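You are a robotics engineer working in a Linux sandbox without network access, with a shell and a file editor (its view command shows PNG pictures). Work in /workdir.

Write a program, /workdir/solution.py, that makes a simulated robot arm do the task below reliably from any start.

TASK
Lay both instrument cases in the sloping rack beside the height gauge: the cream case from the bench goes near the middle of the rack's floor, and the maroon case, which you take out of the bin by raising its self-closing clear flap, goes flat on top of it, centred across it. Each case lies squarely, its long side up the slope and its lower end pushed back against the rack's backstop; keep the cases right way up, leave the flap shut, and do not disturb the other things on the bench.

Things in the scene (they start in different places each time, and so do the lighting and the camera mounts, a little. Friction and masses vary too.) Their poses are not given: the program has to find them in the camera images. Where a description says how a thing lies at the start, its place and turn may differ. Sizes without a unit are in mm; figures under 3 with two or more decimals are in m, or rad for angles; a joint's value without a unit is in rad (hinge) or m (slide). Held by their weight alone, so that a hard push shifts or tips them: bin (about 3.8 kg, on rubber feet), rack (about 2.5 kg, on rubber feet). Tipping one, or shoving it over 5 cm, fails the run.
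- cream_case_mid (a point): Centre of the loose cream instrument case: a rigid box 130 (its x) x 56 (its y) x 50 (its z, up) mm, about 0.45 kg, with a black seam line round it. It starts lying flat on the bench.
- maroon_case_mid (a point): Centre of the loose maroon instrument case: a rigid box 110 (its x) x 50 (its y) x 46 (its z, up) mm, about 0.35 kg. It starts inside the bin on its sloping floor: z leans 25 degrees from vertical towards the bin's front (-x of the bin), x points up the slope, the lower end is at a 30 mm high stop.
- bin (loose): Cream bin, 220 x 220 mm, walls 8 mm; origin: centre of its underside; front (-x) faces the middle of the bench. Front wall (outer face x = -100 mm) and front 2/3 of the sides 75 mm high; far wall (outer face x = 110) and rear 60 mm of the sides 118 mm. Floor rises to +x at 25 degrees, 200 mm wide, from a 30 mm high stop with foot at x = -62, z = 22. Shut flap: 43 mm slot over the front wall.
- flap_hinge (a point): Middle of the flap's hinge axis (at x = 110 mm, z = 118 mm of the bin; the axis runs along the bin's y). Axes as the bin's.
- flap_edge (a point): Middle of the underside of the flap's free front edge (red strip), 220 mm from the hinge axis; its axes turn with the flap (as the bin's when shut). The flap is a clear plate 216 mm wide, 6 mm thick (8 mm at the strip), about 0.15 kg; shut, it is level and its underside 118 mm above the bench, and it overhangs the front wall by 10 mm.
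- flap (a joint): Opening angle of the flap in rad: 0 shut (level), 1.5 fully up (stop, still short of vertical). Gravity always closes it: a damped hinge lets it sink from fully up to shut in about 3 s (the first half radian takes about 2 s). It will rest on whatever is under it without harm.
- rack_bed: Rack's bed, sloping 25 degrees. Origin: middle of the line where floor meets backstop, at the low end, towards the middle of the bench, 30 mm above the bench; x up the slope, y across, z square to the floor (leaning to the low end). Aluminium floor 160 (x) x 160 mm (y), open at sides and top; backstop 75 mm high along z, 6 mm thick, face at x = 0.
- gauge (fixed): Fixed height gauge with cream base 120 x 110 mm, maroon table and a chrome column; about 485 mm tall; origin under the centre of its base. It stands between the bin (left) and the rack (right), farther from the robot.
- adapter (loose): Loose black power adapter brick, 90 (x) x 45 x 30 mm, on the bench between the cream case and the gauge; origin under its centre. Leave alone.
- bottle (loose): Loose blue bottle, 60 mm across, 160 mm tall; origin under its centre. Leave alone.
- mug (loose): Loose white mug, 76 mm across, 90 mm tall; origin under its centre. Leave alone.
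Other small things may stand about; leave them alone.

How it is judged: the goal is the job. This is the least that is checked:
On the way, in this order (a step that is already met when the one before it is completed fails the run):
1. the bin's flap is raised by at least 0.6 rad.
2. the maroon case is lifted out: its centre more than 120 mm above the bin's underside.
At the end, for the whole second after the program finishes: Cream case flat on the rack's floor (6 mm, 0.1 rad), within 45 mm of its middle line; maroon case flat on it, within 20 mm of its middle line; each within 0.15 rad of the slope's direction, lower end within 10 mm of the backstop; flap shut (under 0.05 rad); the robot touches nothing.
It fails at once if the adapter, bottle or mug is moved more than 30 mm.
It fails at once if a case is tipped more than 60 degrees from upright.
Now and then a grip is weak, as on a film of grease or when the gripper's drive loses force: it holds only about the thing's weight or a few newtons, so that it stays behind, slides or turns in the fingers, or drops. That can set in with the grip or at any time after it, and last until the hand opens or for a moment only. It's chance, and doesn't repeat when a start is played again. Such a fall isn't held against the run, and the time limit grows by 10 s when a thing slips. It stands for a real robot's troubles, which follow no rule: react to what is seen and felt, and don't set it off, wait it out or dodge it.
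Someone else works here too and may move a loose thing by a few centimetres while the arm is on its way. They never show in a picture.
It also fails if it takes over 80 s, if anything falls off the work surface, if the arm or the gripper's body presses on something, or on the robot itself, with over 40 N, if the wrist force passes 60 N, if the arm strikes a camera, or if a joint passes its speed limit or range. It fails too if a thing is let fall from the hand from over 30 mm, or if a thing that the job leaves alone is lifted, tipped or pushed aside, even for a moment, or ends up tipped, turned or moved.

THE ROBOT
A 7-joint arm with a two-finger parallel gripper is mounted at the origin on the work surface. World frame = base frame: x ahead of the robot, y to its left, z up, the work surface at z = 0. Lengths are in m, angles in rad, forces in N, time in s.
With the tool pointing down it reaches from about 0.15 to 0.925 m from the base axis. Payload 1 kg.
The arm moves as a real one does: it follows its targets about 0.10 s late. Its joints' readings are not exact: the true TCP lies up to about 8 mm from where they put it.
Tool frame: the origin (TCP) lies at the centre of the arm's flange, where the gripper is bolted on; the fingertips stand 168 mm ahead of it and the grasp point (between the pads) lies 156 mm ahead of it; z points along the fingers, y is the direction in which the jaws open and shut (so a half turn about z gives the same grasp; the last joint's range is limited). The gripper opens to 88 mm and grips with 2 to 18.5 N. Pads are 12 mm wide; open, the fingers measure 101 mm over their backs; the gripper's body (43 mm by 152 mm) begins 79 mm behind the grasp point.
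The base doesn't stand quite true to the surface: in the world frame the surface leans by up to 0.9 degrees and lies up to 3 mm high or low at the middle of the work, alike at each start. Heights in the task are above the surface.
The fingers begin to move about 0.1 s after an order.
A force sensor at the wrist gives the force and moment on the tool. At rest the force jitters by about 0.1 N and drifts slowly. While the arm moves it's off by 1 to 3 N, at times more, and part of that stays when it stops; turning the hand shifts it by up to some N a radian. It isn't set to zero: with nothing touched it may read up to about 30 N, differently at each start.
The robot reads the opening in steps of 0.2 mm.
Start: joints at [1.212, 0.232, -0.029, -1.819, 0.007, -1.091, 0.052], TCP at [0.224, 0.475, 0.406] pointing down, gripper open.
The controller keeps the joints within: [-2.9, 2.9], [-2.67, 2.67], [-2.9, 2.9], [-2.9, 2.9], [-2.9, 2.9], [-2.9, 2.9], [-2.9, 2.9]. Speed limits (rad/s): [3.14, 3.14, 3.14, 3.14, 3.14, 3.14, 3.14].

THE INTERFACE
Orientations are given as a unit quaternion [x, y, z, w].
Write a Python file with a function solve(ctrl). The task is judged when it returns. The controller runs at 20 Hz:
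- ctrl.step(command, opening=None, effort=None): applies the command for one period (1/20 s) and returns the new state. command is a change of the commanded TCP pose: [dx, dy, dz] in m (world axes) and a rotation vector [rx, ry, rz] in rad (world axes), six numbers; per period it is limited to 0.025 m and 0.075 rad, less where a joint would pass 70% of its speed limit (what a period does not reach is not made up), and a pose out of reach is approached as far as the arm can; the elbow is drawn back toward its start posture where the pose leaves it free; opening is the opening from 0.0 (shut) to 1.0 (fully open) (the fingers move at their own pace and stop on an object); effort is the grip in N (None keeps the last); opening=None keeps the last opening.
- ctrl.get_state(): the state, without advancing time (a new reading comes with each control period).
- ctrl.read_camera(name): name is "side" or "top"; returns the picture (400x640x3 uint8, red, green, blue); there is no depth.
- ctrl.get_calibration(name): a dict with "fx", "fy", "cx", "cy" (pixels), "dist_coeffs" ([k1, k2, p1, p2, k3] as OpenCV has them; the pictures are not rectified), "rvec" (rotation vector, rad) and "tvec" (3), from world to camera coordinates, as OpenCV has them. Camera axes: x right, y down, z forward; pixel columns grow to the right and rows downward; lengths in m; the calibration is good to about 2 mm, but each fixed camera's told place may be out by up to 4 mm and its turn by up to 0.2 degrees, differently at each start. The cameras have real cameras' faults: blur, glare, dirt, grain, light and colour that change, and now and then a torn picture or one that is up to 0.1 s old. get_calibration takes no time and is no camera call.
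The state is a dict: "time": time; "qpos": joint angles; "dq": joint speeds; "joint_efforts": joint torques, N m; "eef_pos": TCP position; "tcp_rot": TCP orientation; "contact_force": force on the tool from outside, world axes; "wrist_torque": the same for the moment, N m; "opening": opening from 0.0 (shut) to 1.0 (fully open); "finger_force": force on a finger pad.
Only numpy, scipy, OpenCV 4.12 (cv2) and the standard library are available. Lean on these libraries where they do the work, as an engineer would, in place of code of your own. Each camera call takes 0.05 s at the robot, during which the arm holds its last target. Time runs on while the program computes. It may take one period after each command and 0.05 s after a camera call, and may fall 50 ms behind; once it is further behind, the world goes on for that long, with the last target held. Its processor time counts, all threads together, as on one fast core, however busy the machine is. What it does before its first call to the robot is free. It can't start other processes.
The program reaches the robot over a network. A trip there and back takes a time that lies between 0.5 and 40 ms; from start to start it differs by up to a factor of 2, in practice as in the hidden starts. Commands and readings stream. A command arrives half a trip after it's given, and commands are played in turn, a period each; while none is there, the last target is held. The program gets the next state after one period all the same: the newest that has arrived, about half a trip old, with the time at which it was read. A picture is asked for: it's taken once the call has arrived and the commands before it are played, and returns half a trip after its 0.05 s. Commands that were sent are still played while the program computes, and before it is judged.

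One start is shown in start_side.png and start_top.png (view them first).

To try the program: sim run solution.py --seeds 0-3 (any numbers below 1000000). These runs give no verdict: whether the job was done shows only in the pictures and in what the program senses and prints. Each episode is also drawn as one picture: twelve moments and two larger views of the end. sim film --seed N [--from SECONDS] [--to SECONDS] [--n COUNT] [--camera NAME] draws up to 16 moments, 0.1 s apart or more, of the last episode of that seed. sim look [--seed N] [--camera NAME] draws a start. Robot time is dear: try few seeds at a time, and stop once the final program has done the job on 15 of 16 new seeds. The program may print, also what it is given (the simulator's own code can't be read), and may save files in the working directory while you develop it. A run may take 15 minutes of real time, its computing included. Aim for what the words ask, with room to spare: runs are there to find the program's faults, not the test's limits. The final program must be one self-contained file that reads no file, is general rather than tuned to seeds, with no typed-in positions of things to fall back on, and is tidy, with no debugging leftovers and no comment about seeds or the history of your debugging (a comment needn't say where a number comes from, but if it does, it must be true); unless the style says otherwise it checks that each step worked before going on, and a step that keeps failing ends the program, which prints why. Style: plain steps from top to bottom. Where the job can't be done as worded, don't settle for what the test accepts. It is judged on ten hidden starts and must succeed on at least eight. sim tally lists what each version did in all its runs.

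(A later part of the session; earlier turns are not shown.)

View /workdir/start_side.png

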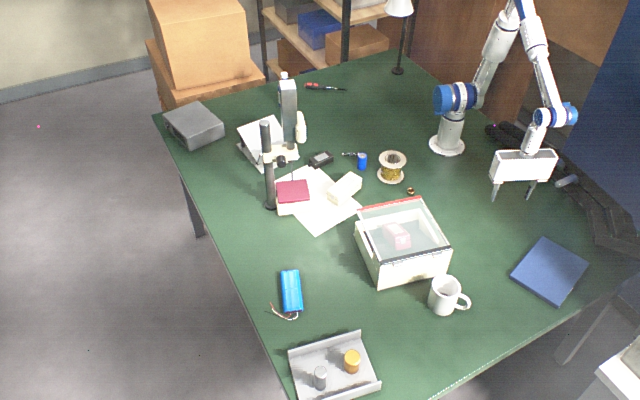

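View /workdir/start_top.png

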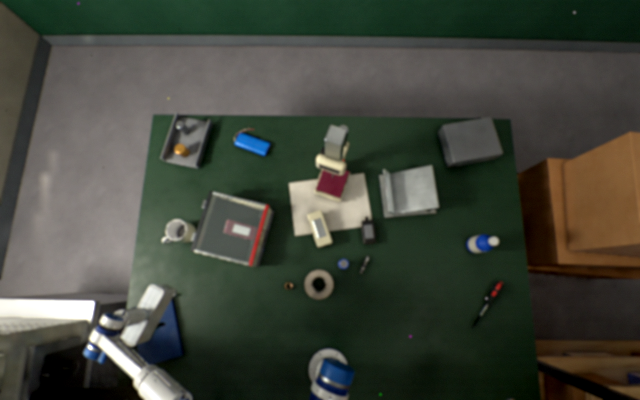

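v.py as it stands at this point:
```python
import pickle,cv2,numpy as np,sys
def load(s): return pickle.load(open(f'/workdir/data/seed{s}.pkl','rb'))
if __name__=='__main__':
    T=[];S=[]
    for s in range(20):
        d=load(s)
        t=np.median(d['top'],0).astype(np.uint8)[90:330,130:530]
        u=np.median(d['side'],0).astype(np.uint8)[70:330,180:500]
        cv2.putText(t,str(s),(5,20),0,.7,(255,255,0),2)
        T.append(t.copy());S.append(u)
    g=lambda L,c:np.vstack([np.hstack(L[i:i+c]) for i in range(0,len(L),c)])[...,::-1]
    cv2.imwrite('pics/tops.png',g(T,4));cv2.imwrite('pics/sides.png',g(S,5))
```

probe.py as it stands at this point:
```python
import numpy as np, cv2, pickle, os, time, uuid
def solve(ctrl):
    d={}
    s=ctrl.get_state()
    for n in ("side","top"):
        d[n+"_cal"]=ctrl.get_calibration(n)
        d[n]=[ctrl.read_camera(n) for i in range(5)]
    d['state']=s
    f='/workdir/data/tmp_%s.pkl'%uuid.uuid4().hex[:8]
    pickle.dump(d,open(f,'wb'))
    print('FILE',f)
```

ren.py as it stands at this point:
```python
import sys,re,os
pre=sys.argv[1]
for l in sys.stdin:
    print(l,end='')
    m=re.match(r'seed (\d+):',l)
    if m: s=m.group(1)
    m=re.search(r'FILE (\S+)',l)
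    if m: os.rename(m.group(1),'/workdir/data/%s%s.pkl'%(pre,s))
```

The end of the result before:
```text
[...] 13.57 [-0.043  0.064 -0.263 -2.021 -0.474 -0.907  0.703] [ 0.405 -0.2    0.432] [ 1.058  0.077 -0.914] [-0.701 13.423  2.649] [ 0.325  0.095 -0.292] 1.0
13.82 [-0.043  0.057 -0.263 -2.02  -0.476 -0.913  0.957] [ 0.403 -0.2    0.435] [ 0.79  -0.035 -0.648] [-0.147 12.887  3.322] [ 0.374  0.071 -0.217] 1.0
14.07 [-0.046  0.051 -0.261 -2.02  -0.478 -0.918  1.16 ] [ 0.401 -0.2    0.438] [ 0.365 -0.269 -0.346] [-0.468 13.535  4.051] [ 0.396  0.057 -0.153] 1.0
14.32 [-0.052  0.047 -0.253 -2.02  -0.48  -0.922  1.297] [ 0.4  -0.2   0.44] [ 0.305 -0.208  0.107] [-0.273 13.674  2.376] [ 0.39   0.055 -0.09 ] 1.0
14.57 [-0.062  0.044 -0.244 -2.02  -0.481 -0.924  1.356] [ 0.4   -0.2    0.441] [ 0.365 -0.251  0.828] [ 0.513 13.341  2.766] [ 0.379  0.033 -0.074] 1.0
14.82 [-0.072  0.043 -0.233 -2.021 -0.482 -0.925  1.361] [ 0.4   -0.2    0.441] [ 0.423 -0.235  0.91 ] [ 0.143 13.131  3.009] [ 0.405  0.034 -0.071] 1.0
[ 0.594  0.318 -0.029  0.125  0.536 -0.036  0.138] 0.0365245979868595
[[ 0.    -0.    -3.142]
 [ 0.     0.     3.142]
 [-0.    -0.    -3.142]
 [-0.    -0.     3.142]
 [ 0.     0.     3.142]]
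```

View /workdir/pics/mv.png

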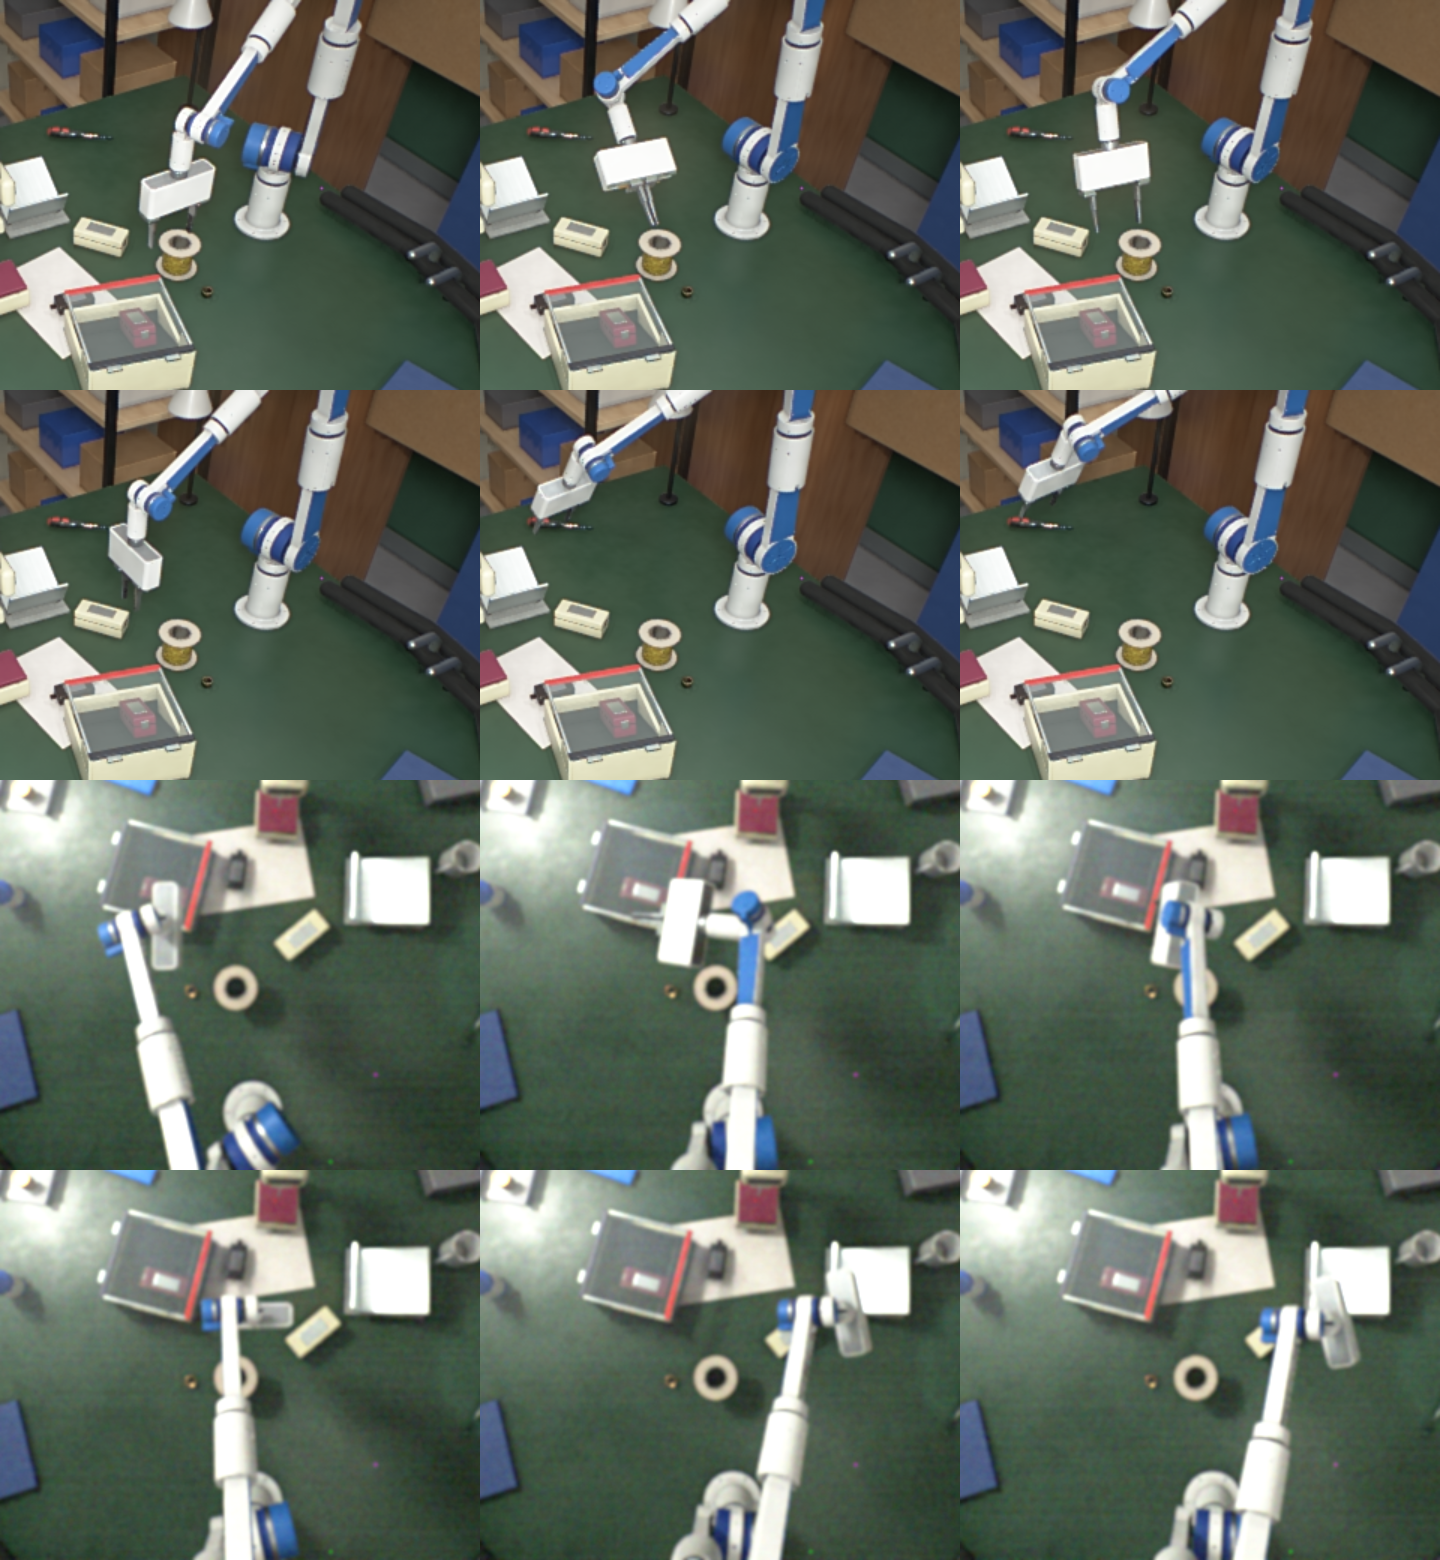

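```bash
cd /workdir; cat > t3.py <<'E'
import pickle,numpy as np,cv2
from scipy.spatial.transform import Rotation as Rot
from scipy.optimize import least_squares
np.set_printoptions(precision=4,suppress=True,linewidth=170)
L,I,C=pickle.load(open('data/mv13.pkl','rb'))
Q=np.array([s['qpos'] for s in L]);P=np.array([s['eef_pos'] for s in L])
ax=np.array([[0,0,1],[0,1,0],[0,0,1],[0,-1,0],[0,0,1],[0,-1,0],[0,0,1]],float)
def fk(x):
    R=Rot.identity(len(Q));p=np.zeros((len(Q),3))
    offs=[[0,0,0],[x[7],0,x[0]],[x[8],x[9],x[1]],[x[2],0,0],[x[3],x[10],x[4]],[x[12],0,0],[x[5],x[11],x[6]]]
    for i in range(7):
        p=p+R.apply(offs[i]);R=R*Rot.from_rotvec(Q[:,i:i+1]*ax[i])
    return p,R
r=least_squares(lambda x:(fk(x)[0]-P).ravel(),[.3,.4,0,0,.4,0,.1,0,0,0,0,0,0]);print(r.x,np.abs(r.fun).max())
E
python3 t3.py
cat > o.py <<'E'
from v import *
def proj(c,P):
    return cv2.projectPoints(np.ascontiguousarray(P.reshape(-1,3),float),c['rvec'],c['tvec'],np.array([[c['fx'],0,c['cx']],[0,c['fy'],c['cy']],[0,0,1]]),c['dist_coeffs'])[0].reshape(P.shape[:-1]+(2,))
def ortho(d,n,z,x0=.3,x1=.85,y0=-.5,y1=.5,st=.001):
    X,Y=np.meshgrid(np.arange(x1,x0,-st),np.arange(y1,y0,-st),indexing='ij')
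    uv=proj(d[n+'_cal'],np.stack([X,Y,X*0+z],-1)).astype(np.float32)
    return cv2.remap(np.mean(d[n],0).astype(np.uint8),uv,None,cv2.INTER_CUBIC)
if __name__=='__main__':
    d=load(2)
    cv2.imwrite('pics/o.png',np.vstack([np.hstack([ortho(d,n,z) for n in('top','side')]) for z in(0.0,.05,.124)])[...,::-1])
E
python3 o.py
```

View /workdir/pics/o.png

```text
[ 0.2298  0.5207 -0.     -0.      0.4585  0.      0.1192  0.      0.      0.0644 -0.0603 -0.0351 -0.    ] 3.3306690738754696e-16
```

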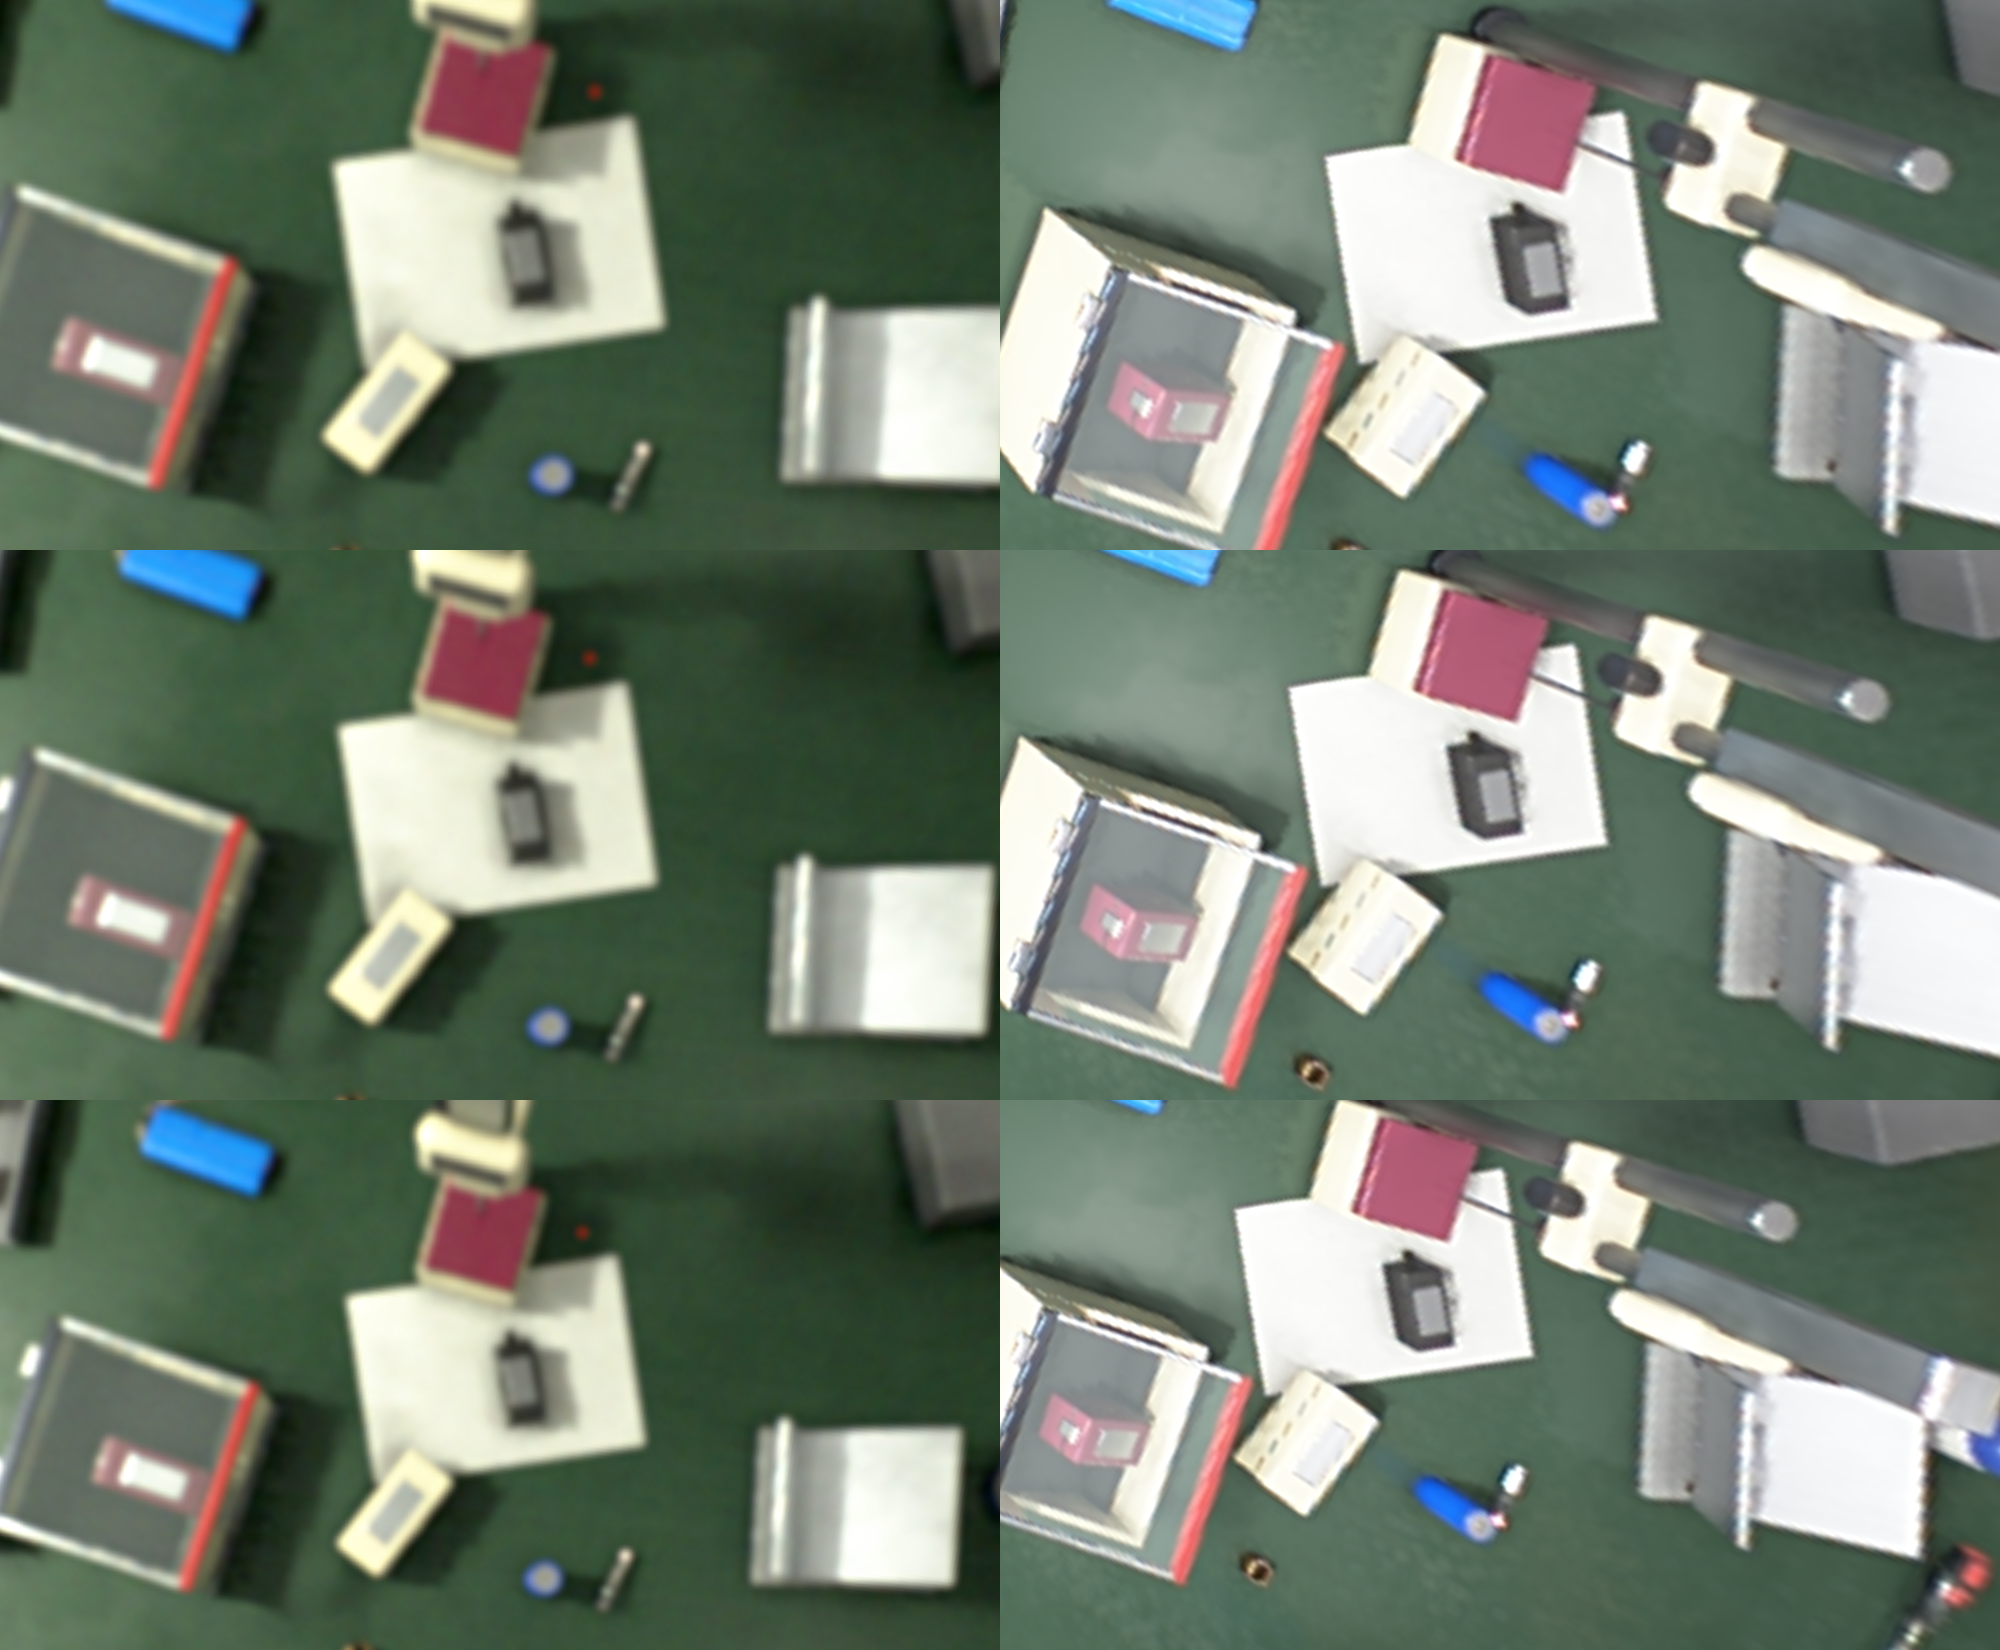

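```bash
cd /workdir; sim run probe.py --seeds 20-59 | python3 ren.py seed | grep -c FILE
cat > vis.py <<'E'
import cv2
import numpy as np
from scipy.spatial.transform import Rotation

MM = 1e-3
SLOPE = np.radians(25)
BRIGHT, YELLOW, RED = 0, 1, 2

def pose(x=0., y=0., z=0., yaw=0., slope=0.):
    T = np.eye(4)
    T[:3, :3] = Rotation.from_euler("ZY", [yaw, -slope]).as_matrix()
    T[:3, 3] = x, y, z
    return T

def apply(T, points):
    return np.asarray(points) @ T[:3, :3].T + T[:3, 3]

class Camera:
    def __init__(self, cal):
        K = np.array([[cal["fx"], 0, cal["cx"]], [0, cal["fy"], cal["cy"]], [0, 0, 1]])
        self.R = cv2.Rodrigues(np.asarray(cal["rvec"], float))[0]
        self.centre = -self.R.T @ np.asarray(cal["tvec"], float)
        self.K = K.copy()
        uv = self.project(corners((.2, .9), (-.58, .58), (0, .2)))
        lo, hi = np.maximum(uv.min(0), 0).astype(int), np.minimum(uv.max(0), (640, 400)).astype(int)
        self.K[:2, 2] -= lo
        self.size = tuple(hi - lo)
        self.maps = cv2.initUndistortRectifyMap(K, np.asarray(cal["dist_coeffs"]), None, self.K, self.size, cv2.CV_32FC1)
    def project(self, points):
        h = (points - self.centre) @ (self.K @ self.R).T
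        return h[..., :2] / h[..., 2:]

def corners(xs, ys, zs):
    return np.array([(x, y, z) for x in xs for y in ys for z in zs], float)

class View:
    def __init__(self, camera, frames):
        self.camera = camera
        rgb = cv2.remap(np.mean(frames, 0, dtype=np.float32), *camera.maps, cv2.INTER_LINEAR)
        self.rgb = rgb
        rgb = cv2.GaussianBlur(rgb, (0, 0), .6)
        r, g, b = cv2.split(rgb)
        grey = (r + g + b) / 3
        chans = [np.log(grey + 25) - .5 * np.log(280 - grey), 2 * ((r + g) / 2 - b) / (grey + 25), 2*(r - g) / (grey + 25)]
        self.edges = []
        for c, floor in zip(chans, (.02, .015, .03)):
            gx, gy = (cv2.Scharr(c, -1, *d, scale=1 / 32) for d in ((1, 0), (0, 1)))
            m = cv2.magnitude(gx, gy)
            n = .5 * (m + cv2.dilate(m, np.ones((3, 3)))) + floor
            n = cv2.GaussianBlur(cv2.dilate(m, np.ones((3, 3))), (0,0), .7) + floor
            self.edges.append(cv2.merge([gx / n, gy / n]))
        bench = np.median(rgb[::4, ::4].reshape(-1, 3), 0)
        self.bench = bench
        lum = (r + b) / 2
        l0 = (bench[0] + bench[2]) / 2
        self.dark = np.clip((l0 + .45 * (min(255, 3.5*l0) - l0) - lum) / (.25 * (min(255, 3.5*l0) - l0)), 0, 1).astype(np.float32)
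        self.seen = np.ones(grey.shape, np.float32)

class Model:
    def __init__(self):
        self.rows = []
        self.inside = []
    def edge(self, a, b, face, other=None, cues=(1, 0, 0), step=10):
        """Seen from outside `face`, the face lies to the left of a -> b."""
        a, b = np.array(a, float), np.array(b, float)
        L = np.linalg.norm(b - a)
        n = max(2, round(L / step))
        other = -np.array(face) if other is None else other
        for u in (np.arange(n) + .5) / n:
            self.rows.append(np.r_[(a + u * (b - a)) * MM, (b - a) / L, face, other, np.array(cues) * L / n / 100])
    def patch(self, xs, ys, z, cues, step=10):
        c = [(xs[0], ys[0], z), (xs[1], ys[0], z), (xs[1], ys[1], z), (xs[0], ys[1], z)]
        for i in range(4):
            self.edge(c[i], c[(i + 1) % 4], (0, 0, 1), cues=cues, step=step)
    def box(self, xs, ys, zs, cues, T=np.eye(4), step=14):
        lim = np.array([xs, ys, zs], float)
        I = np.eye(3)
        R = T[:3, :3]; t = T[:3, 3] / MM
        for i in range(3):
            for j in range(3):
                if i == j: continue
                for si in (0, 1):
                    for sj in (0, 1):
                        f, o = I[i] * (2 * si - 1), I[j] * (2 * sj - 1)
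                        d = np.cross(f, o)
                        k = 3 - i - j
                        mid = lim.mean(1); mid[i] = lim[i, si]; mid[j] = lim[j, sj]
                        h = d * (lim[k, 1] - lim[k, 0]) / 2
                        self.edge(R @ (mid - h) + t, R @ (mid + h) + t, R @ f, R @ o, cues, step)
    def done(self):
        r = np.array(self.rows)
        self.p, self.t, self.f, self.o, self.w = (r[:, i:i + 3] for i in range(0, 15, 3))
        self.inside = np.array(self.inside, float).reshape(-1, 3) * MM
        return self

def sample(img, cam, points, shifts):
    P = (cam.K @ cam.R)
    a = ((points - cam.centre) @ P.T).astype(np.float32); b = (shifts @ P.T).astype(np.float32)
    w = 1 / (b[:, 2:] + a[:, 2])
    return cv2.remap(img, (b[:, :1] + a[:, 0]) * w, (b[:, 1:2] + a[:, 1]) * w, cv2.INTER_LINEAR)

def score(views, m, T, shifts):
    total = np.zeros(len(shifts)); best = 0
    R = T[:3, :3]
    p = apply(T, m.p)
    for v in views:
        cam = v.camera
        eye = (cam.centre - T[:3, 3]) @ R - m.p
        vis = ((m.f * eye).sum(1) > 0) & ((m.o * eye).sum(1) <= 0)
        q = p[vis]
        d = cam.project(q + MM * m.t[vis] @ R.T) - cam.project(q)
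        L = np.linalg.norm(d, axis=1) + 1e-9
        n = (np.c_[d[:, 1], -d[:, 0]] / L[:, None]).astype(np.float32)
        w = m.w[vis] * np.minimum(1, L / (MM * cam.K[0, 0] / np.linalg.norm(cam.centre - T[:3, 3])))[:, None]
        for c in range(3):
            k = w[:, c] != 0
            if k.any():
                g = sample(v.edges[c], cam, q[k], shifts)
                s = np.sign(w[k, c]).astype(np.float32)
                e = np.maximum(g[..., 0] * (n[k, 0] * s) + g[..., 1] * (n[k, 1] * s), 0)
                x = np.abs(g[..., 0] * n[k, 1] - g[..., 1] * n[k, 0])
                total += np.maximum(e - 1.5 * x, 0) @ np.abs(w[k, c])
        best += np.abs(w).sum()
        if len(m.inside):
            total -= sample(v.dark, cam, apply(T, m.inside), shifts).mean(1) * .5 * np.abs(w).sum()
    return total

def grid(half_x, half_y, step):
    xs, ys = (np.arange(-int(h / step + 1e-6), int(h / step + 1e-6) + 1) * step for h in (half_x, half_y))
    return np.array([(x, y, 0.) for x in xs for y in ys])

def scan(views, m, T, offs, yaws):
    S = np.array([score(views, m, T @ pose(yaw=a), offs @ T[:3, :3].T) for a in yaws])
    return S

def refine(views, m, T, step=3 * MM, turn=.04):
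    for _ in range(3):
        offs, yaws = grid(2 * step, 2 * step, step), turn * np.arange(-2, 3)
        S = scan(views, m, T, offs, yaws)
        i, j = np.unravel_index(S.argmax(), S.shape)
        T = T @ pose(*offs[j], yaws[i])
        step, turn = step / 2.5, turn / 2.5
    return S.max(), T

def search(views, m, T, hx, hy, hyaw, step=6 * MM, turn=.1, keep=5):
    offs, yaws = grid(hx, hy, step), np.linspace(-hyaw, hyaw, 2 * int(np.ceil(hyaw / turn)) + 1)
    S = scan(views, m, T, offs, yaws)
    out = []
    for _ in range(keep):
        i, j = np.unravel_index(S.argmax(), S.shape)
        out.append(refine(views, m, T @ pose(*offs[j], yaws[i]), step / 2, turn / 2.5))
        S[np.ix_(np.abs(yaws - yaws[i]) < .3, np.linalg.norm(offs - offs[j], axis=1) < .015)] = -np.inf
    return sorted(out, key=lambda o: -o[0])

def cream_model():
    m = Model()
    m.box((-65, 65), (-28, 28), (-25, 25), (.7, .5, 0))
    m.patch((-35, 35), (-15, 15), 25, (-1, -.7, 0))
    m.inside = [(x, y, 25) for x in (-55, -42, 42, 55) for y in (-18, 0, 18)]
    return m.done()

def maroon_model():
    m = Model()
    m.box((-55, 55), (-25, 25), (-23, 23), (0, 0, 1))
    m.patch((-30, 30), (-14, 14), 23, (.5, 0, -.7))
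    return m.done()

def bin_model():
    m = Model()
    m.box((-110, -98), (-108, 108), (118, 126), (0, 0, 1))
    m.edge((110, -110, 0), (110, 110, 0), (1, 0, 0))
    m.edge((110, 110, 0), (110, 110, 118), (1, 0, 0), (0, 1, 0))
    m.edge((110, -110, 118), (110, -110, 0), (1, 0, 0), (0, -1, 0))
    m.edge((110, 110, 0), (-100, 110, 0), (0, 1, 0))
    m.edge((-100, -110, 0), (110, -110, 0), (0, -1, 0))
    m.edge((110, 110, 118), (-100, 110, 118), (0, 0, 1), (0, 1, 0), cues=(.5,0,0))
    m.edge((-100, -110, 118), (110, -110, 118), (0, 0, 1), (0, -1, 0), cues=(.5,0,0))
    return m.done()

BED = pose(0, 0, 30 * MM, slope=SLOPE)
def rack_model():
    m = Model()
    R = BED[:3, :3]; B = lambda *p: R @ np.array(p, float) + (0, 0, 30)
    up = R[:, 2]
    m.edge(B(30, -80, 0), B(160, -80, 0), up)
    m.edge(B(160, -80, 0), B(160, 80, 0), up)
    m.edge(B(160, 80, 0), B(30, 80, 0), up)
    m.inside = [B(x, y, 0) for x in (70, 110, 145) for y in (-65, -20, 20, 65)]
    return m.done()

def draw(v, m, T, img, k, col):
    eye = (v.camera.centre - T[:3, 3]) @ T[:3, :3] - m.p
    vis = ((m.f * eye).sum(1) > 0) & ((m.o * eye).sum(1) <= 0)
    for u in v.camera.project(apply(T, m.p[vis])):
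        cv2.circle(img, tuple(np.round(((u + .5) * k - .5)*4).astype(int)), 4, col, -1, cv2.LINE_AA, 2)
def par(T): return np.r_[T[:3, 3] * 1e3, np.degrees(np.arctan2(T[1, 0], T[0, 0]))]
E
cat > t4.py <<'E'
from vis import *
from v import load
import time,pickle
np.set_printoptions(precision=1,suppress=True,linewidth=190)
CM,MM_,BM,RM=cream_model(),maroon_model(),bin_model(),rack_model()
res={}
for s in range(60):
    d=load(s);t0=time.process_time()
    V=[View(Camera(d[n+'_cal']),d[n]) for n in('top','side')]
    t1=time.process_time()
    b=search(V,BM,pose(.53,.28,0,1.35),.14,.14,.5,turn=.06,keep=2)
    bt,bs=[refine([v],BM,b[0][1])[1] for v in V]
    t2=time.process_time()
    r=search(V,RM,pose(.52,-.22,0,-1.4),.16,.16,.5,turn=.06,keep=3)
    t3=time.process_time()
    c=search(V,CM,pose(.48,0,.025),.13,.17,1.57)
    t4=time.process_time()
    m=search(V,MM_,b[0][1]@pose(-.062,0,.022,slope=SLOPE)@pose(.055,0,.023),.012,.075,.2,keep=2)
    print(s,'B %.1f'%b[0][0],par(b[0][1]),par(bs)-par(bt),'R %.1f %.1f'%(r[0][0],r[1][0]),par(r[0][1]),'C',np.array([x[0] for x in c[:3]]),par(c[0][1]),'M %.1f'%m[0][0],par(np.linalg.inv(b[0][1])@m[0][1]),np.diff([t0,t1,t2,t3,t4])*10)
    res[s]=dict(b=b[0][1],r=r[0][1],c=c[0][1],m=m[0][1],bt=bt,bs=bs)
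pickle.dump(res,open('res.pkl','wb'))
E
OMP_NUM_THREADS=1 OPENBLAS_NUM_THREADS=1 python3 t4.py
```

```text
40
0 B 11.5 [509.1 303.9   0.   69.8] [-6.7 -0.7  0.   0.6] R 4.5 4.1 [ 507.3 -284.9    0.   -75. ] C [4.2 1.7 1.6] [490.1 -73.3  25.  -65.7] M 4.2 [-18.   27.   67.9   0. ] [0.3 1.4 1.  3.2]
1 B 10.3 [593.  237.9   0.   93.6] [-2.  -7.2  0.   0. ] R 5.3 5.1 [ 549.7 -156.1    0.   -84.3] C [5.  3.8 2.7] [516.8 -45.9  25.   19.2] M 4.4 [-22.9 -31.8  65.6  -1.5] [0.2 1.4 1.  3.3]
2 B 11.2 [500.6 382.8   0.   71.5] [5.6 5.  0.  0. ] R 5.1 4.9 [ 456.5 -324.4    0.   -93.2] C [5.8 4.5 3.6] [447.2 114.3  25.  -38.4] M 3.9 [-18.7  12.7  67.6  -1.5] [0.2 1.4 1.1 3.3]
3 B 12.1 [420.  359.7   0.   83.9] [-3.7  0.4  0.   0.4] R 3.0 2.1 [ 552.2 -143.7    0.   -90.4] C [4.4 3.3 2.1] [492.4  83.6  25.   14.2] M 5.1 [-18.4 -29.5  67.7   0. ] [0.1 1.2 1.  3.3]
4 B 11.7 [506.9 341.3   0.   71.2] [2.7 2.8 0.  0.6] R 4.9 3.9 [ 432.4 -134.7    0.   -90.3] C [3.8 3.3 2.7] [541.9  -5.8  25.   72.7] M 4.1 [-16.9   3.5  68.4  -1.1] [0.1 1.4 1.  3.3]
5 B 11.0 [538.8 190.7   0.   76.5] [2.  2.6 0.  1.6] R 4.8 4.4 [ 579.3 -286.5    0.   -94. ] C [3.5 2.9 2.3] [528.4 -24.2  25.  -30.8] M 4.8 [-16.9  34.8  68.4  -0.6] [0.2 1.4 1.  3.2]
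6 B 11.0 [484.5 194.9   0.   78.5] [3.  2.6 0.  0.7] R 4.5 4.1 [ 481.8 -199.3    0.   -85.9] C [4.3 3.1 2.1] [447.3 -37.6  25.    9.2] M 4.0 [-18.7 -28.2  67.6  -0. ] [0.1 1.4 0.9 3.1]
7 B 11.4 [459.3 258.1   0.   74.6] [ 2.3 -0.6  0.   0.2] R 6.2 5.9 [ 410.5 -223.     0.   -73.3] C [4.7 3.1 2.1] [467.7  28.9  25.   72.2] M 4.6 [-18.   -2.5  67.9  -0.2] [0.2 1.4 1.  3.3]
8 B 11.5 [627.6 224.1   0.   89.3] [-7.2 -0.4  0.   0.4] R 4.3 4.0 [ 547.3 -292.3    0.   -85.4] C [5.1 4.4 2.6] [437.6  29.8  25.  -67.1] M 5.0 [-17.1  -4.2  68.3   0.6] [0.1 1.4 1.  3.2]
9 B 10.2 [542.  319.2   0.   89.5] [-4.9  4.9  0.   2.8] R 3.3 3.0 [ 437.  -101.4    0.   -71.2] C [2.6 2.2 2.1] [501.   75.7  25.  -45.9] M 3.4 [-17.5  -8.3  68.1  -1. ] [0.2 1.4 1.  3. ]
10 B 10.9 [490.1 273.2   0.   73. ] [-2.5  6.3  0.   0.4] R 4.2 3.4 [ 582.1 -260.3    0.   -72.3] C [4.3 2.6 1.9] [472.5  -5.3  25.   74.4] M 4.3 [-16.9  29.3  68.4  -0. ] [0.1 1.3 1.  3.2]
11 B 9.7 [450.9 174.3   0.   69.4] [6.6 2.  0.  0.6] R 3.6 2.8 [ 616.9 -212.     0.   -90.7] C [2.4 2.1 2. ] [482.5 -66.2  25.  -50.2] M 2.8 [-13.7   8.3  69.9  -1.7] [0.1 1.4 1.  3.2]
12 B 12.3 [531.7 298.7   0.   73.3] [-1.5 -3.3  0.   0.7] R 4.0 3.3 [ 574.9 -217.9    0.   -91.4] C [4.8 3.5 2.2] [445.6  -6.6  25.  -35.1] M 5.2 [-20.2  25.2  66.8  -0.4] [0.2 1.4 0.9 3.2]
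13 B 11.0 [558.7 223.7   0.   76. ] [-8.2 -3.1  0.   1. ] R 4.7 4.6 [ 526.8 -280.5    0.   -93.7] C [6.7 5.6 5.4] [ 416.7 -123.8   25.   -51. ] M 4.2 [-18.1  30.   67.9  -0.4] [0.1 1.3 1.1 3.2]
14 B 12.7 [621.5 213.7   0.   91.1] [ 2.1 -1.9  0.   0.4] R 3.5 3.2 [ 446.6 -330.6    0.   -76.2] C [6.1 4.8 4. ] [442.9 -90.9  25.   68.8] M 4.4 [-14.9   6.7  69.3   0. ] [0.1 1.4 1.  3.3]
15 B 12.3 [539.2 294.5   0.   69.9] [-1.3 -0.1  0.  -1.9] R 3.7 2.8 [ 511.8 -156.     0.   -86.6] C [4.3 2.4 2.1] [468.6   1.   25.  -30.8] M 4.9 [-19.6  31.2  67.2  -0.4] [0.1 1.3 1.  3.3]
16 B 12.0 [570.  256.1   0.   77.6] [ 2.9 -0.6  0.   0.7] R 5.3 4.9 [ 410.4 -155.5    0.   -73.5] C [3.2 3.2 2.6] [490.7  43.9  25.  -89.6] M 4.5 [-20.2  23.5  66.8   0.4] [0.2 1.4 1.  3.1]
17 B 10.3 [559.  314.7   0.   78.4] [ 4.9 -7.1  0.   0. ] R 5.0 4.3 [ 487.4 -150.4    0.   -78.4] C [3.3 2.7 2.3] [461.6  50.2  25.   47.6] M 4.1 [-19.4 -30.7  67.3   0.4] [0.2 1.4 1.1 3.2]
18 B 10.1 [576.8 224.1   0.   71.2] [3.6 8.6 0.  1.6] R 3.7 3.2 [ 493.8 -247.5    0.   -80. ] C [2.7 2.6 2.6] [542.6  74.3  25.  -17.9] M 3.3 [-20.8 -28.8  66.6  -0.4] [0.1 1.4 1.  3.2]
19 B 10.8 [510.9 228.6   0.   70.7] [ 3.8 -5.9  0.   0.4] R 5.0 4.2 [ 395.  -208.1    0.   -80. ] C [4.7 4.1 2.6] [452.5  22.9  25.   14.5] M 4.2 [-17.6  31.8  68.1  -1. ] [0.2 1.4 1.1 3.4]
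20 B 12.2 [448.7 297.8   0.   82.6] [ 2.9 -1.1  0.   0.4] R 5.8 5.6 [ 466.9 -294.7    0.   -69.1] C [5.9 4.1 3.1] [ 551.5 -110.    25.    25.7] M 4.3 [-16.9  -3.   68.4  -1.1] [0.1 1.4 1.1 3.3]
21 B 11.3 [502.9 187.    0.   71.3] [-3.7 -0.8  0.   0.4] R 3.7 2.5 [ 644.3 -142.6    0.   -90. ] C [4.4 3.2 2.9] [491.6 -75.   25.   71.3] M 4.6 [-15.3   8.5  69.1   0. ] [0.2 1.2 1.  3.1]
22 B 10.9 [552.  164.7   0.   85.1] [-4.6  1.1  0.   1.5] R 5.2 4.1 [ 439. -277.    0.  -73.] C [4.1 3.1 2.5] [472.3 -18.9  25.    9.3] M 4.5 [-18.3   0.7  67.8   0.6] [0.2 1.4 1.  3.4]
23 B 11.3 [454.8 288.6   0.   72.1] [-3.9 -3.   0.   0.7] R 3.5 3.3 [520.6 -93.    0.  -88.7] C [3.9 2.7 2.3] [537.    9.7  25.    0.9] M 4.8 [-19.4  -3.5  67.3  -0.2] [0.1 1.4 1.1 3.1]
24 B 8.9 [422.  302.7   0.   82.1] [ 3.5 -9.5  0.   0. ] R 4.0 3.9 [ 541.5 -213.     0.   -92.1] C [2.8 2.8 2.6] [520.6 -43.2  25.  -25.3] M 3.6 [-12.5  25.2  70.5  -0. ] [0.1 1.3 1.  3. ]
25 B 7.5 [404.8 377.6   0.   77.8] [-0.5  3.8  0.  -0.4] R 6.1 6.0 [ 438.9 -159.4    0.   -74.2] C [5.8 3.8 3.5] [472.4 142.9  25.   11.2] M 4.7 [-18.7   9.   67.6   0. ] [0.1 1.3 1.  3.3]
26 B 10.7 [522.2 229.5   0.   86.3] [8.8 2.5 0.  1.5] R 4.8 4.3 [ 458.1 -153.8    0.   -89.8] C [4.5 4.  3.2] [467.7  17.6  25.  -40.7] M 3.8 [-17.1 -21.5  68.3   0.2] [0.1 1.4 1.  3.3]
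27 B 10.3 [561.1 166.6   0.   77.3] [-5.8  8.   0.  -0.4] R 4.2 4.0 [ 548.8 -174.3    0.   -89.8] C [3.6 2.2 2.2] [499.4 -44.6  25.   27.2] M 4.1 [-17.5  25.2  68.1  -0. ] [0.2 1.3 1.  3.2]
28 B 12.8 [605.8 230.2   0.   69.5] [ 1.7 -1.9  0.  -0.4] R 6.3 6.0 [ 391.9 -323.     0.   -70.7] C [5.2 4.4 3.8] [545.   17.9  25.  -43.8] M 4.7 [-19.8  19.3  67.1   0.6] [0.1 1.4 1.  3.2]
29 B 12.3 [553.1 216.9   0.   75.9] [-2.3  2.1  0.   1.1] R 5.5 5.4 [ 440.8 -248.5    0.   -84.3] C [5.3 4.3 2.8] [470.3 -59.5  25.   -6.5] M 4.8 [-16.4 -21.   68.6  -0. ] [0.1 1.4 1.  3.3]
30 B 11.8 [425.5 366.2   0.   83.9] [ 2.8 -4.   0.   0.4] R 5.7 3.9 [ 668.3 -135.5    0.   -91.4] C [4.2 3.9 2.8] [503.8  29.8  25.  -48.7] M 4.9 [-20.7   7.2  66.6   0. ] [0.1 1.4 1.  3.1]
31 B 8.2 [590.2 208.2   0.   81.1] [-10.1  -4.1   0.    0.1] R 3.6 3.1 [ 483.4 -287.3    0.   -88.6] C [3.6 3.5 2.1] [ 442.  -134.9   25.   -58. ] M 3.3 [-15.3 -25.2  69.1   1.4] [0.1 1.4 1.  3.3]
32 B 10.8 [407.  404.8   0.   77.6] [ 0.3 -5.5  0.   0.4] R 4.6 4.2 [ 595.5 -222.6    0.   -76.5] C [5.4 4.4 3.7] [532.5 -13.8  25.  -47.8] M 4.7 [-20.3   0.5  66.8  -0.6] [0.1 1.4 1.  3.2]
33 B 12.4 [527.1 347.1   0.   75.5] [-1.3  1.8  0.   0.7] R 4.0 3.7 [ 559.3 -193.7    0.   -80.2] C [5.9 4.3 3.1] [493.3 -33.2  25.  -37. ] M 4.7 [-20.8  -0.5  66.6  -0. ] [0.1 1.4 1.  3.2]
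34 B 10.9 [582.8 196.3   0.   85.3] [-6.8  6.1  0.   0.6] R 4.2 3.8 [ 517.4 -296.1    0.   -72. ] C [3.9 3.4 2.9] [566.4 -49.8  25.  -29.5] M 4.2 [-17.4  28.8  68.2   0.6] [0.2 1.3 1.  3.2]
35 B 12.7 [407.8 240.8   0.   93.5] [-4.2 -0.7  0.   0.6] R 5.9 5.6 [ 385.7 -251.1    0.   -71.3] C [4.5 4.5 3.9] [558.  -84.   25.  -93.2] M 5.6 [-18.2  25.2  67.8  -1.4] [0.1 1.3 1.  3.1]
36 B 11.3 [471.5 214.4   0.   79.7] [-2.6  2.4  0.   0.4] R 4.4 3.9 [ 537.1 -306.8    0.   -71.5] C [4.  3.  2.7] [511.3  -9.3  25.  -58.1] M 5.1 [-16.4 -27.   68.6  -1.4] [0.2 1.3 1.  3.1]
37 B 11.1 [435.7 384.5   0.   86.9] [-1.4 -3.4  0.   0.4] R 3.2 2.8 [ 532.7 -164.4    0.   -92.9] C [4.6 3.7 1.8] [440.6 -21.3  25.  -66.1] M 3.0 [-19.5 -28.8  67.2  -1.1] [0.1 1.3 0.9 3. ]
38 B 13.1 [467.9 263.5   0.   85.1] [-2.5  3.2  0.   0.7] R 3.4 3.3 [ 567.1 -251.     0.   -82.6] C [4.8 3.5 3.4] [525.9 -41.1  25.   37.2] M 5.2 [-16.9  -4.8  68.4   0.4] [0.1 1.3 0.9 3. ]
39 B 12.2 [428.8 351.9   0.   77. ] [-0.4 -1.6  0.  -0.4] R 3.8 3.2 [ 438.3 -300.1    0.   -87.8] C [5.8 4.4 4. ] [520.4 -29.4  25.  -67.1] M 4.6 [-18.5  10.2  67.7  -1. ] [0.1 1.3 1.  3. ]
40 B 10.1 [465.4 333.6   0.   71. ] [3.5 6.4 0.  0.6] R 5.0 4.6 [ 466.7 -244.1    0.   -86.1] C [3.6 3.1 1.9] [ 483.7 -115.7   25.    -2.3] M 3.4 [-18.6  16.3  67.6  -1.9] [0.1 1.3 1.  3.1]
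41 B 9.7 [532.1 244.8   0.   90.3] [-5.8 -9.6  0.   0.9] R 4.3 3.8 [ 605.3 -340.8    0.   -79.2] C [4.  3.1 3.1] [ 546.1 -102.5   25.   -76.8] M 4.8 [-16.    7.2  68.8   0. ] [0.2 1.4 1.  3. ]
42 B 13.2 [602.3 277.8   0.   86.9] [-1.5  2.5  0.   0.4] R 3.9 3.8 [ 515.6 -206.9    0.   -74.5] C [7.1 5.3 4.6] [478.2 -60.4  25.   11.8] M 5.0 [-19.2  -4.2  67.4  -0. ] [0.2 1.3 1.  3.1]
43 B 12.7 [446.  294.8   0.   90.3] [ 0.  -1.2  0.   0. ] R 4.8 4.8 [ 451.1 -362.1    0.   -88.3] C [5.9 4.8 4.4] [431.1   2.1  25.   76.8] M 5.1 [-17.5  -5.5  68.1  -0.4] [0.1 1.2 1.  3.1]
44 B 12.0 [594.3 240.    0.   94.4] [-3.6 -1.2  0.   0.9] R 3.8 3.3 [ 591.6 -276.5    0.   -86. ] C [4.9 2.5 2.5] [422.6  85.5  25.  -50. ] M 4.9 [-17.1   7.2  68.3  -1. ] [0.2 1.4 1.  3. ]
45 B 11.3 [465.3 204.4   0.   89.3] [-4.7  1.7  0.   0.4] R 4.3 3.7 [ 477.4 -252.4    0.   -80.1] C [3.9 2.5 2.5] [446.4 -27.4  25.  -51.5] M 2.9 [-19.6   7.2  67.2   0. ] [0.1 1.3 0.9 2.9]
46 B 12.1 [583.2 262.1   0.   85.1] [-4.5  2.8  0.   1.1] R 4.1 3.5 [ 557.1 -316.3    0.   -75.2] C [5.2 4.6 3.5] [579.  -32.3  25.    1.4] M 4.7 [-16.9  15.5  68.4  -0.8] [0.1 1.3 0.9 3. ]
47 B 12.8 [439.6 345.2   0.   71.8] [-3.8 -1.3  0.   0.4] R 4.4 4.4 [ 570.4 -217.9    0.   -72.6] C [6.4 5.1 4.6] [439.3 -63.2  25.  -36. ] M 4.6 [-18.7 -24.7  67.6   0.4] [0.1 1.2 0.9 3.1]
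48 B 11.0 [541.6 325.5   0.   86.6] [-6.4  5.1  0.   1.1] R 4.2 3.6 [ 447.1 -245.9    0.   -81.6] C [2.5 1.3 1.3] [ 573.3 -124.5   25.   -62.7] M 4.8 [-20.2 -23.3  66.8   0. ] [0.1 1.2 1.  2.9]
49 B 12.6 [498.7 345.1   0.   84.5] [-1.9  4.3  0.   0.6] R 5.8 4.8 [ 494.8 -138.4    0.   -69.4] C [5.2 3.7 2.8] [542.   99.7  25.   51.1] M 5.0 [-17.1 -30.   68.3  -0.4] [0.1 1.2 0.9 2.8]
50 B 10.3 [551.7 280.4   0.   93.5] [-0.7  8.1  0.   1.8] R 4.5 4.2 [ 492.2 -280.9    0.   -80.3] C [5.  2.  1.9] [428.4  67.   25.  -64.8] M 4.0 [-20.2 -16.1  66.9   0.2] [0.1 1.3 0.9 2.9]
51 B 9.9 [556.5 173.8   0.   74.5] [-5.1 -4.3  0.   0.4] R 5.9 5.8 [ 428.1 -165.6    0.   -75.8] C [4.9 2.5 2.3] [417.5 -20.5  25.  -34.3] M 3.4 [-16.9  -3.7  68.4   0.6] [0.1 1.2 1.  3.1]
52 B 10.8 [533.4 333.6   0.   69.4] [1.4 5.9 0.  0. ] R 4.2 3.5 [569.6 -83.1   0.  -92.9] C [5.6 5.3 2.2] [446.   -3.   25.   69.4] M 4.1 [-14.4  30.7  69.6  -1. ] [0.1 1.3 1.1 3.4]
53 B 11.6 [502.8 305.7   0.   92.8] [-7.6 -0.1  0.   0.6] R 3.9 2.9 [ 509.2 -197.1    0.   -77.3] C [4.  2.2 2. ] [461.2  79.7  25.  -50.4] M 5.5 [-20.2  16.7  66.8   0. ] [0.2 1.4 1.  3.3]
54 B 8.4 [431.8 259.3   0.   84. ] [-7.7  8.5  0.  -0.1] R 4.5 4.4 [ 373.2 -248.9    0.   -91.1] C [3.3 2.2 2.1] [476.7 -63.2  25.   74.5] M 3.6 [-19.8  27.7  67.1  -0. ] [0.2 1.4 1.  3.1]
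55 B 11.7 [458.2 370.7   0.   74.7] [6.9 0.1 0.  0. ] R 3.4 3.0 [ 450.4 -288.4    0.   -69. ] C [4.3 4.3 3.6] [490.7  32.2  25.   77.3] M 3.9 [-18.8   2.3  67.5  -1.1] [0.1 1.3 1.  3.2]
56 B 8.7 [584.3 289.5   0.   87.7] [-6.7  9.6  0.   1. ] R 3.0 2.9 [ 559.1 -241.6    0.   -83.2] C [3.5 2.7 2.2] [461.5   8.8  25.   75. ] M 3.2 [-19.2 -21.7  67.4   0.2] [0.1 1.3 1.  3.1]
57 B 11.2 [572.1 253.9   0.   77.7] [-3.6 -4.9  0.   0.9] R 5.9 5.8 [ 554.2 -365.5    0.   -75.8] C [5.  4.3 1.3] [427.7  70.   25.   55.2] M 4.8 [-19.8 -12.   67.1  -0. ] [0.1 1.3 1.  3.2]
58 B 11.5 [547.2 246.6   0.   74.2] [1.3 2.6 0.  0.6] R 4.5 4.0 [ 565.2 -160.     0.   -91.9] C [4.9 3.9 2.3] [437.9  61.4  25.  -52.5] M 4.1 [-18.8  28.8  67.5  -0.4] [0.2 1.3 1.  3.1]
59 B 11.7 [460.5 265.6   0.   78.9] [-5.4  3.6  0.   0.6] R 4.4 3.6 [ 376.9 -292.2    0.   -69.9] C [6.6 5.9 4. ] [444.8 -29.   25.  -60.1] M 4.6 [-17.8  25.8  68.   -0.4] [0.1 1.3 0.9 2.9]
```

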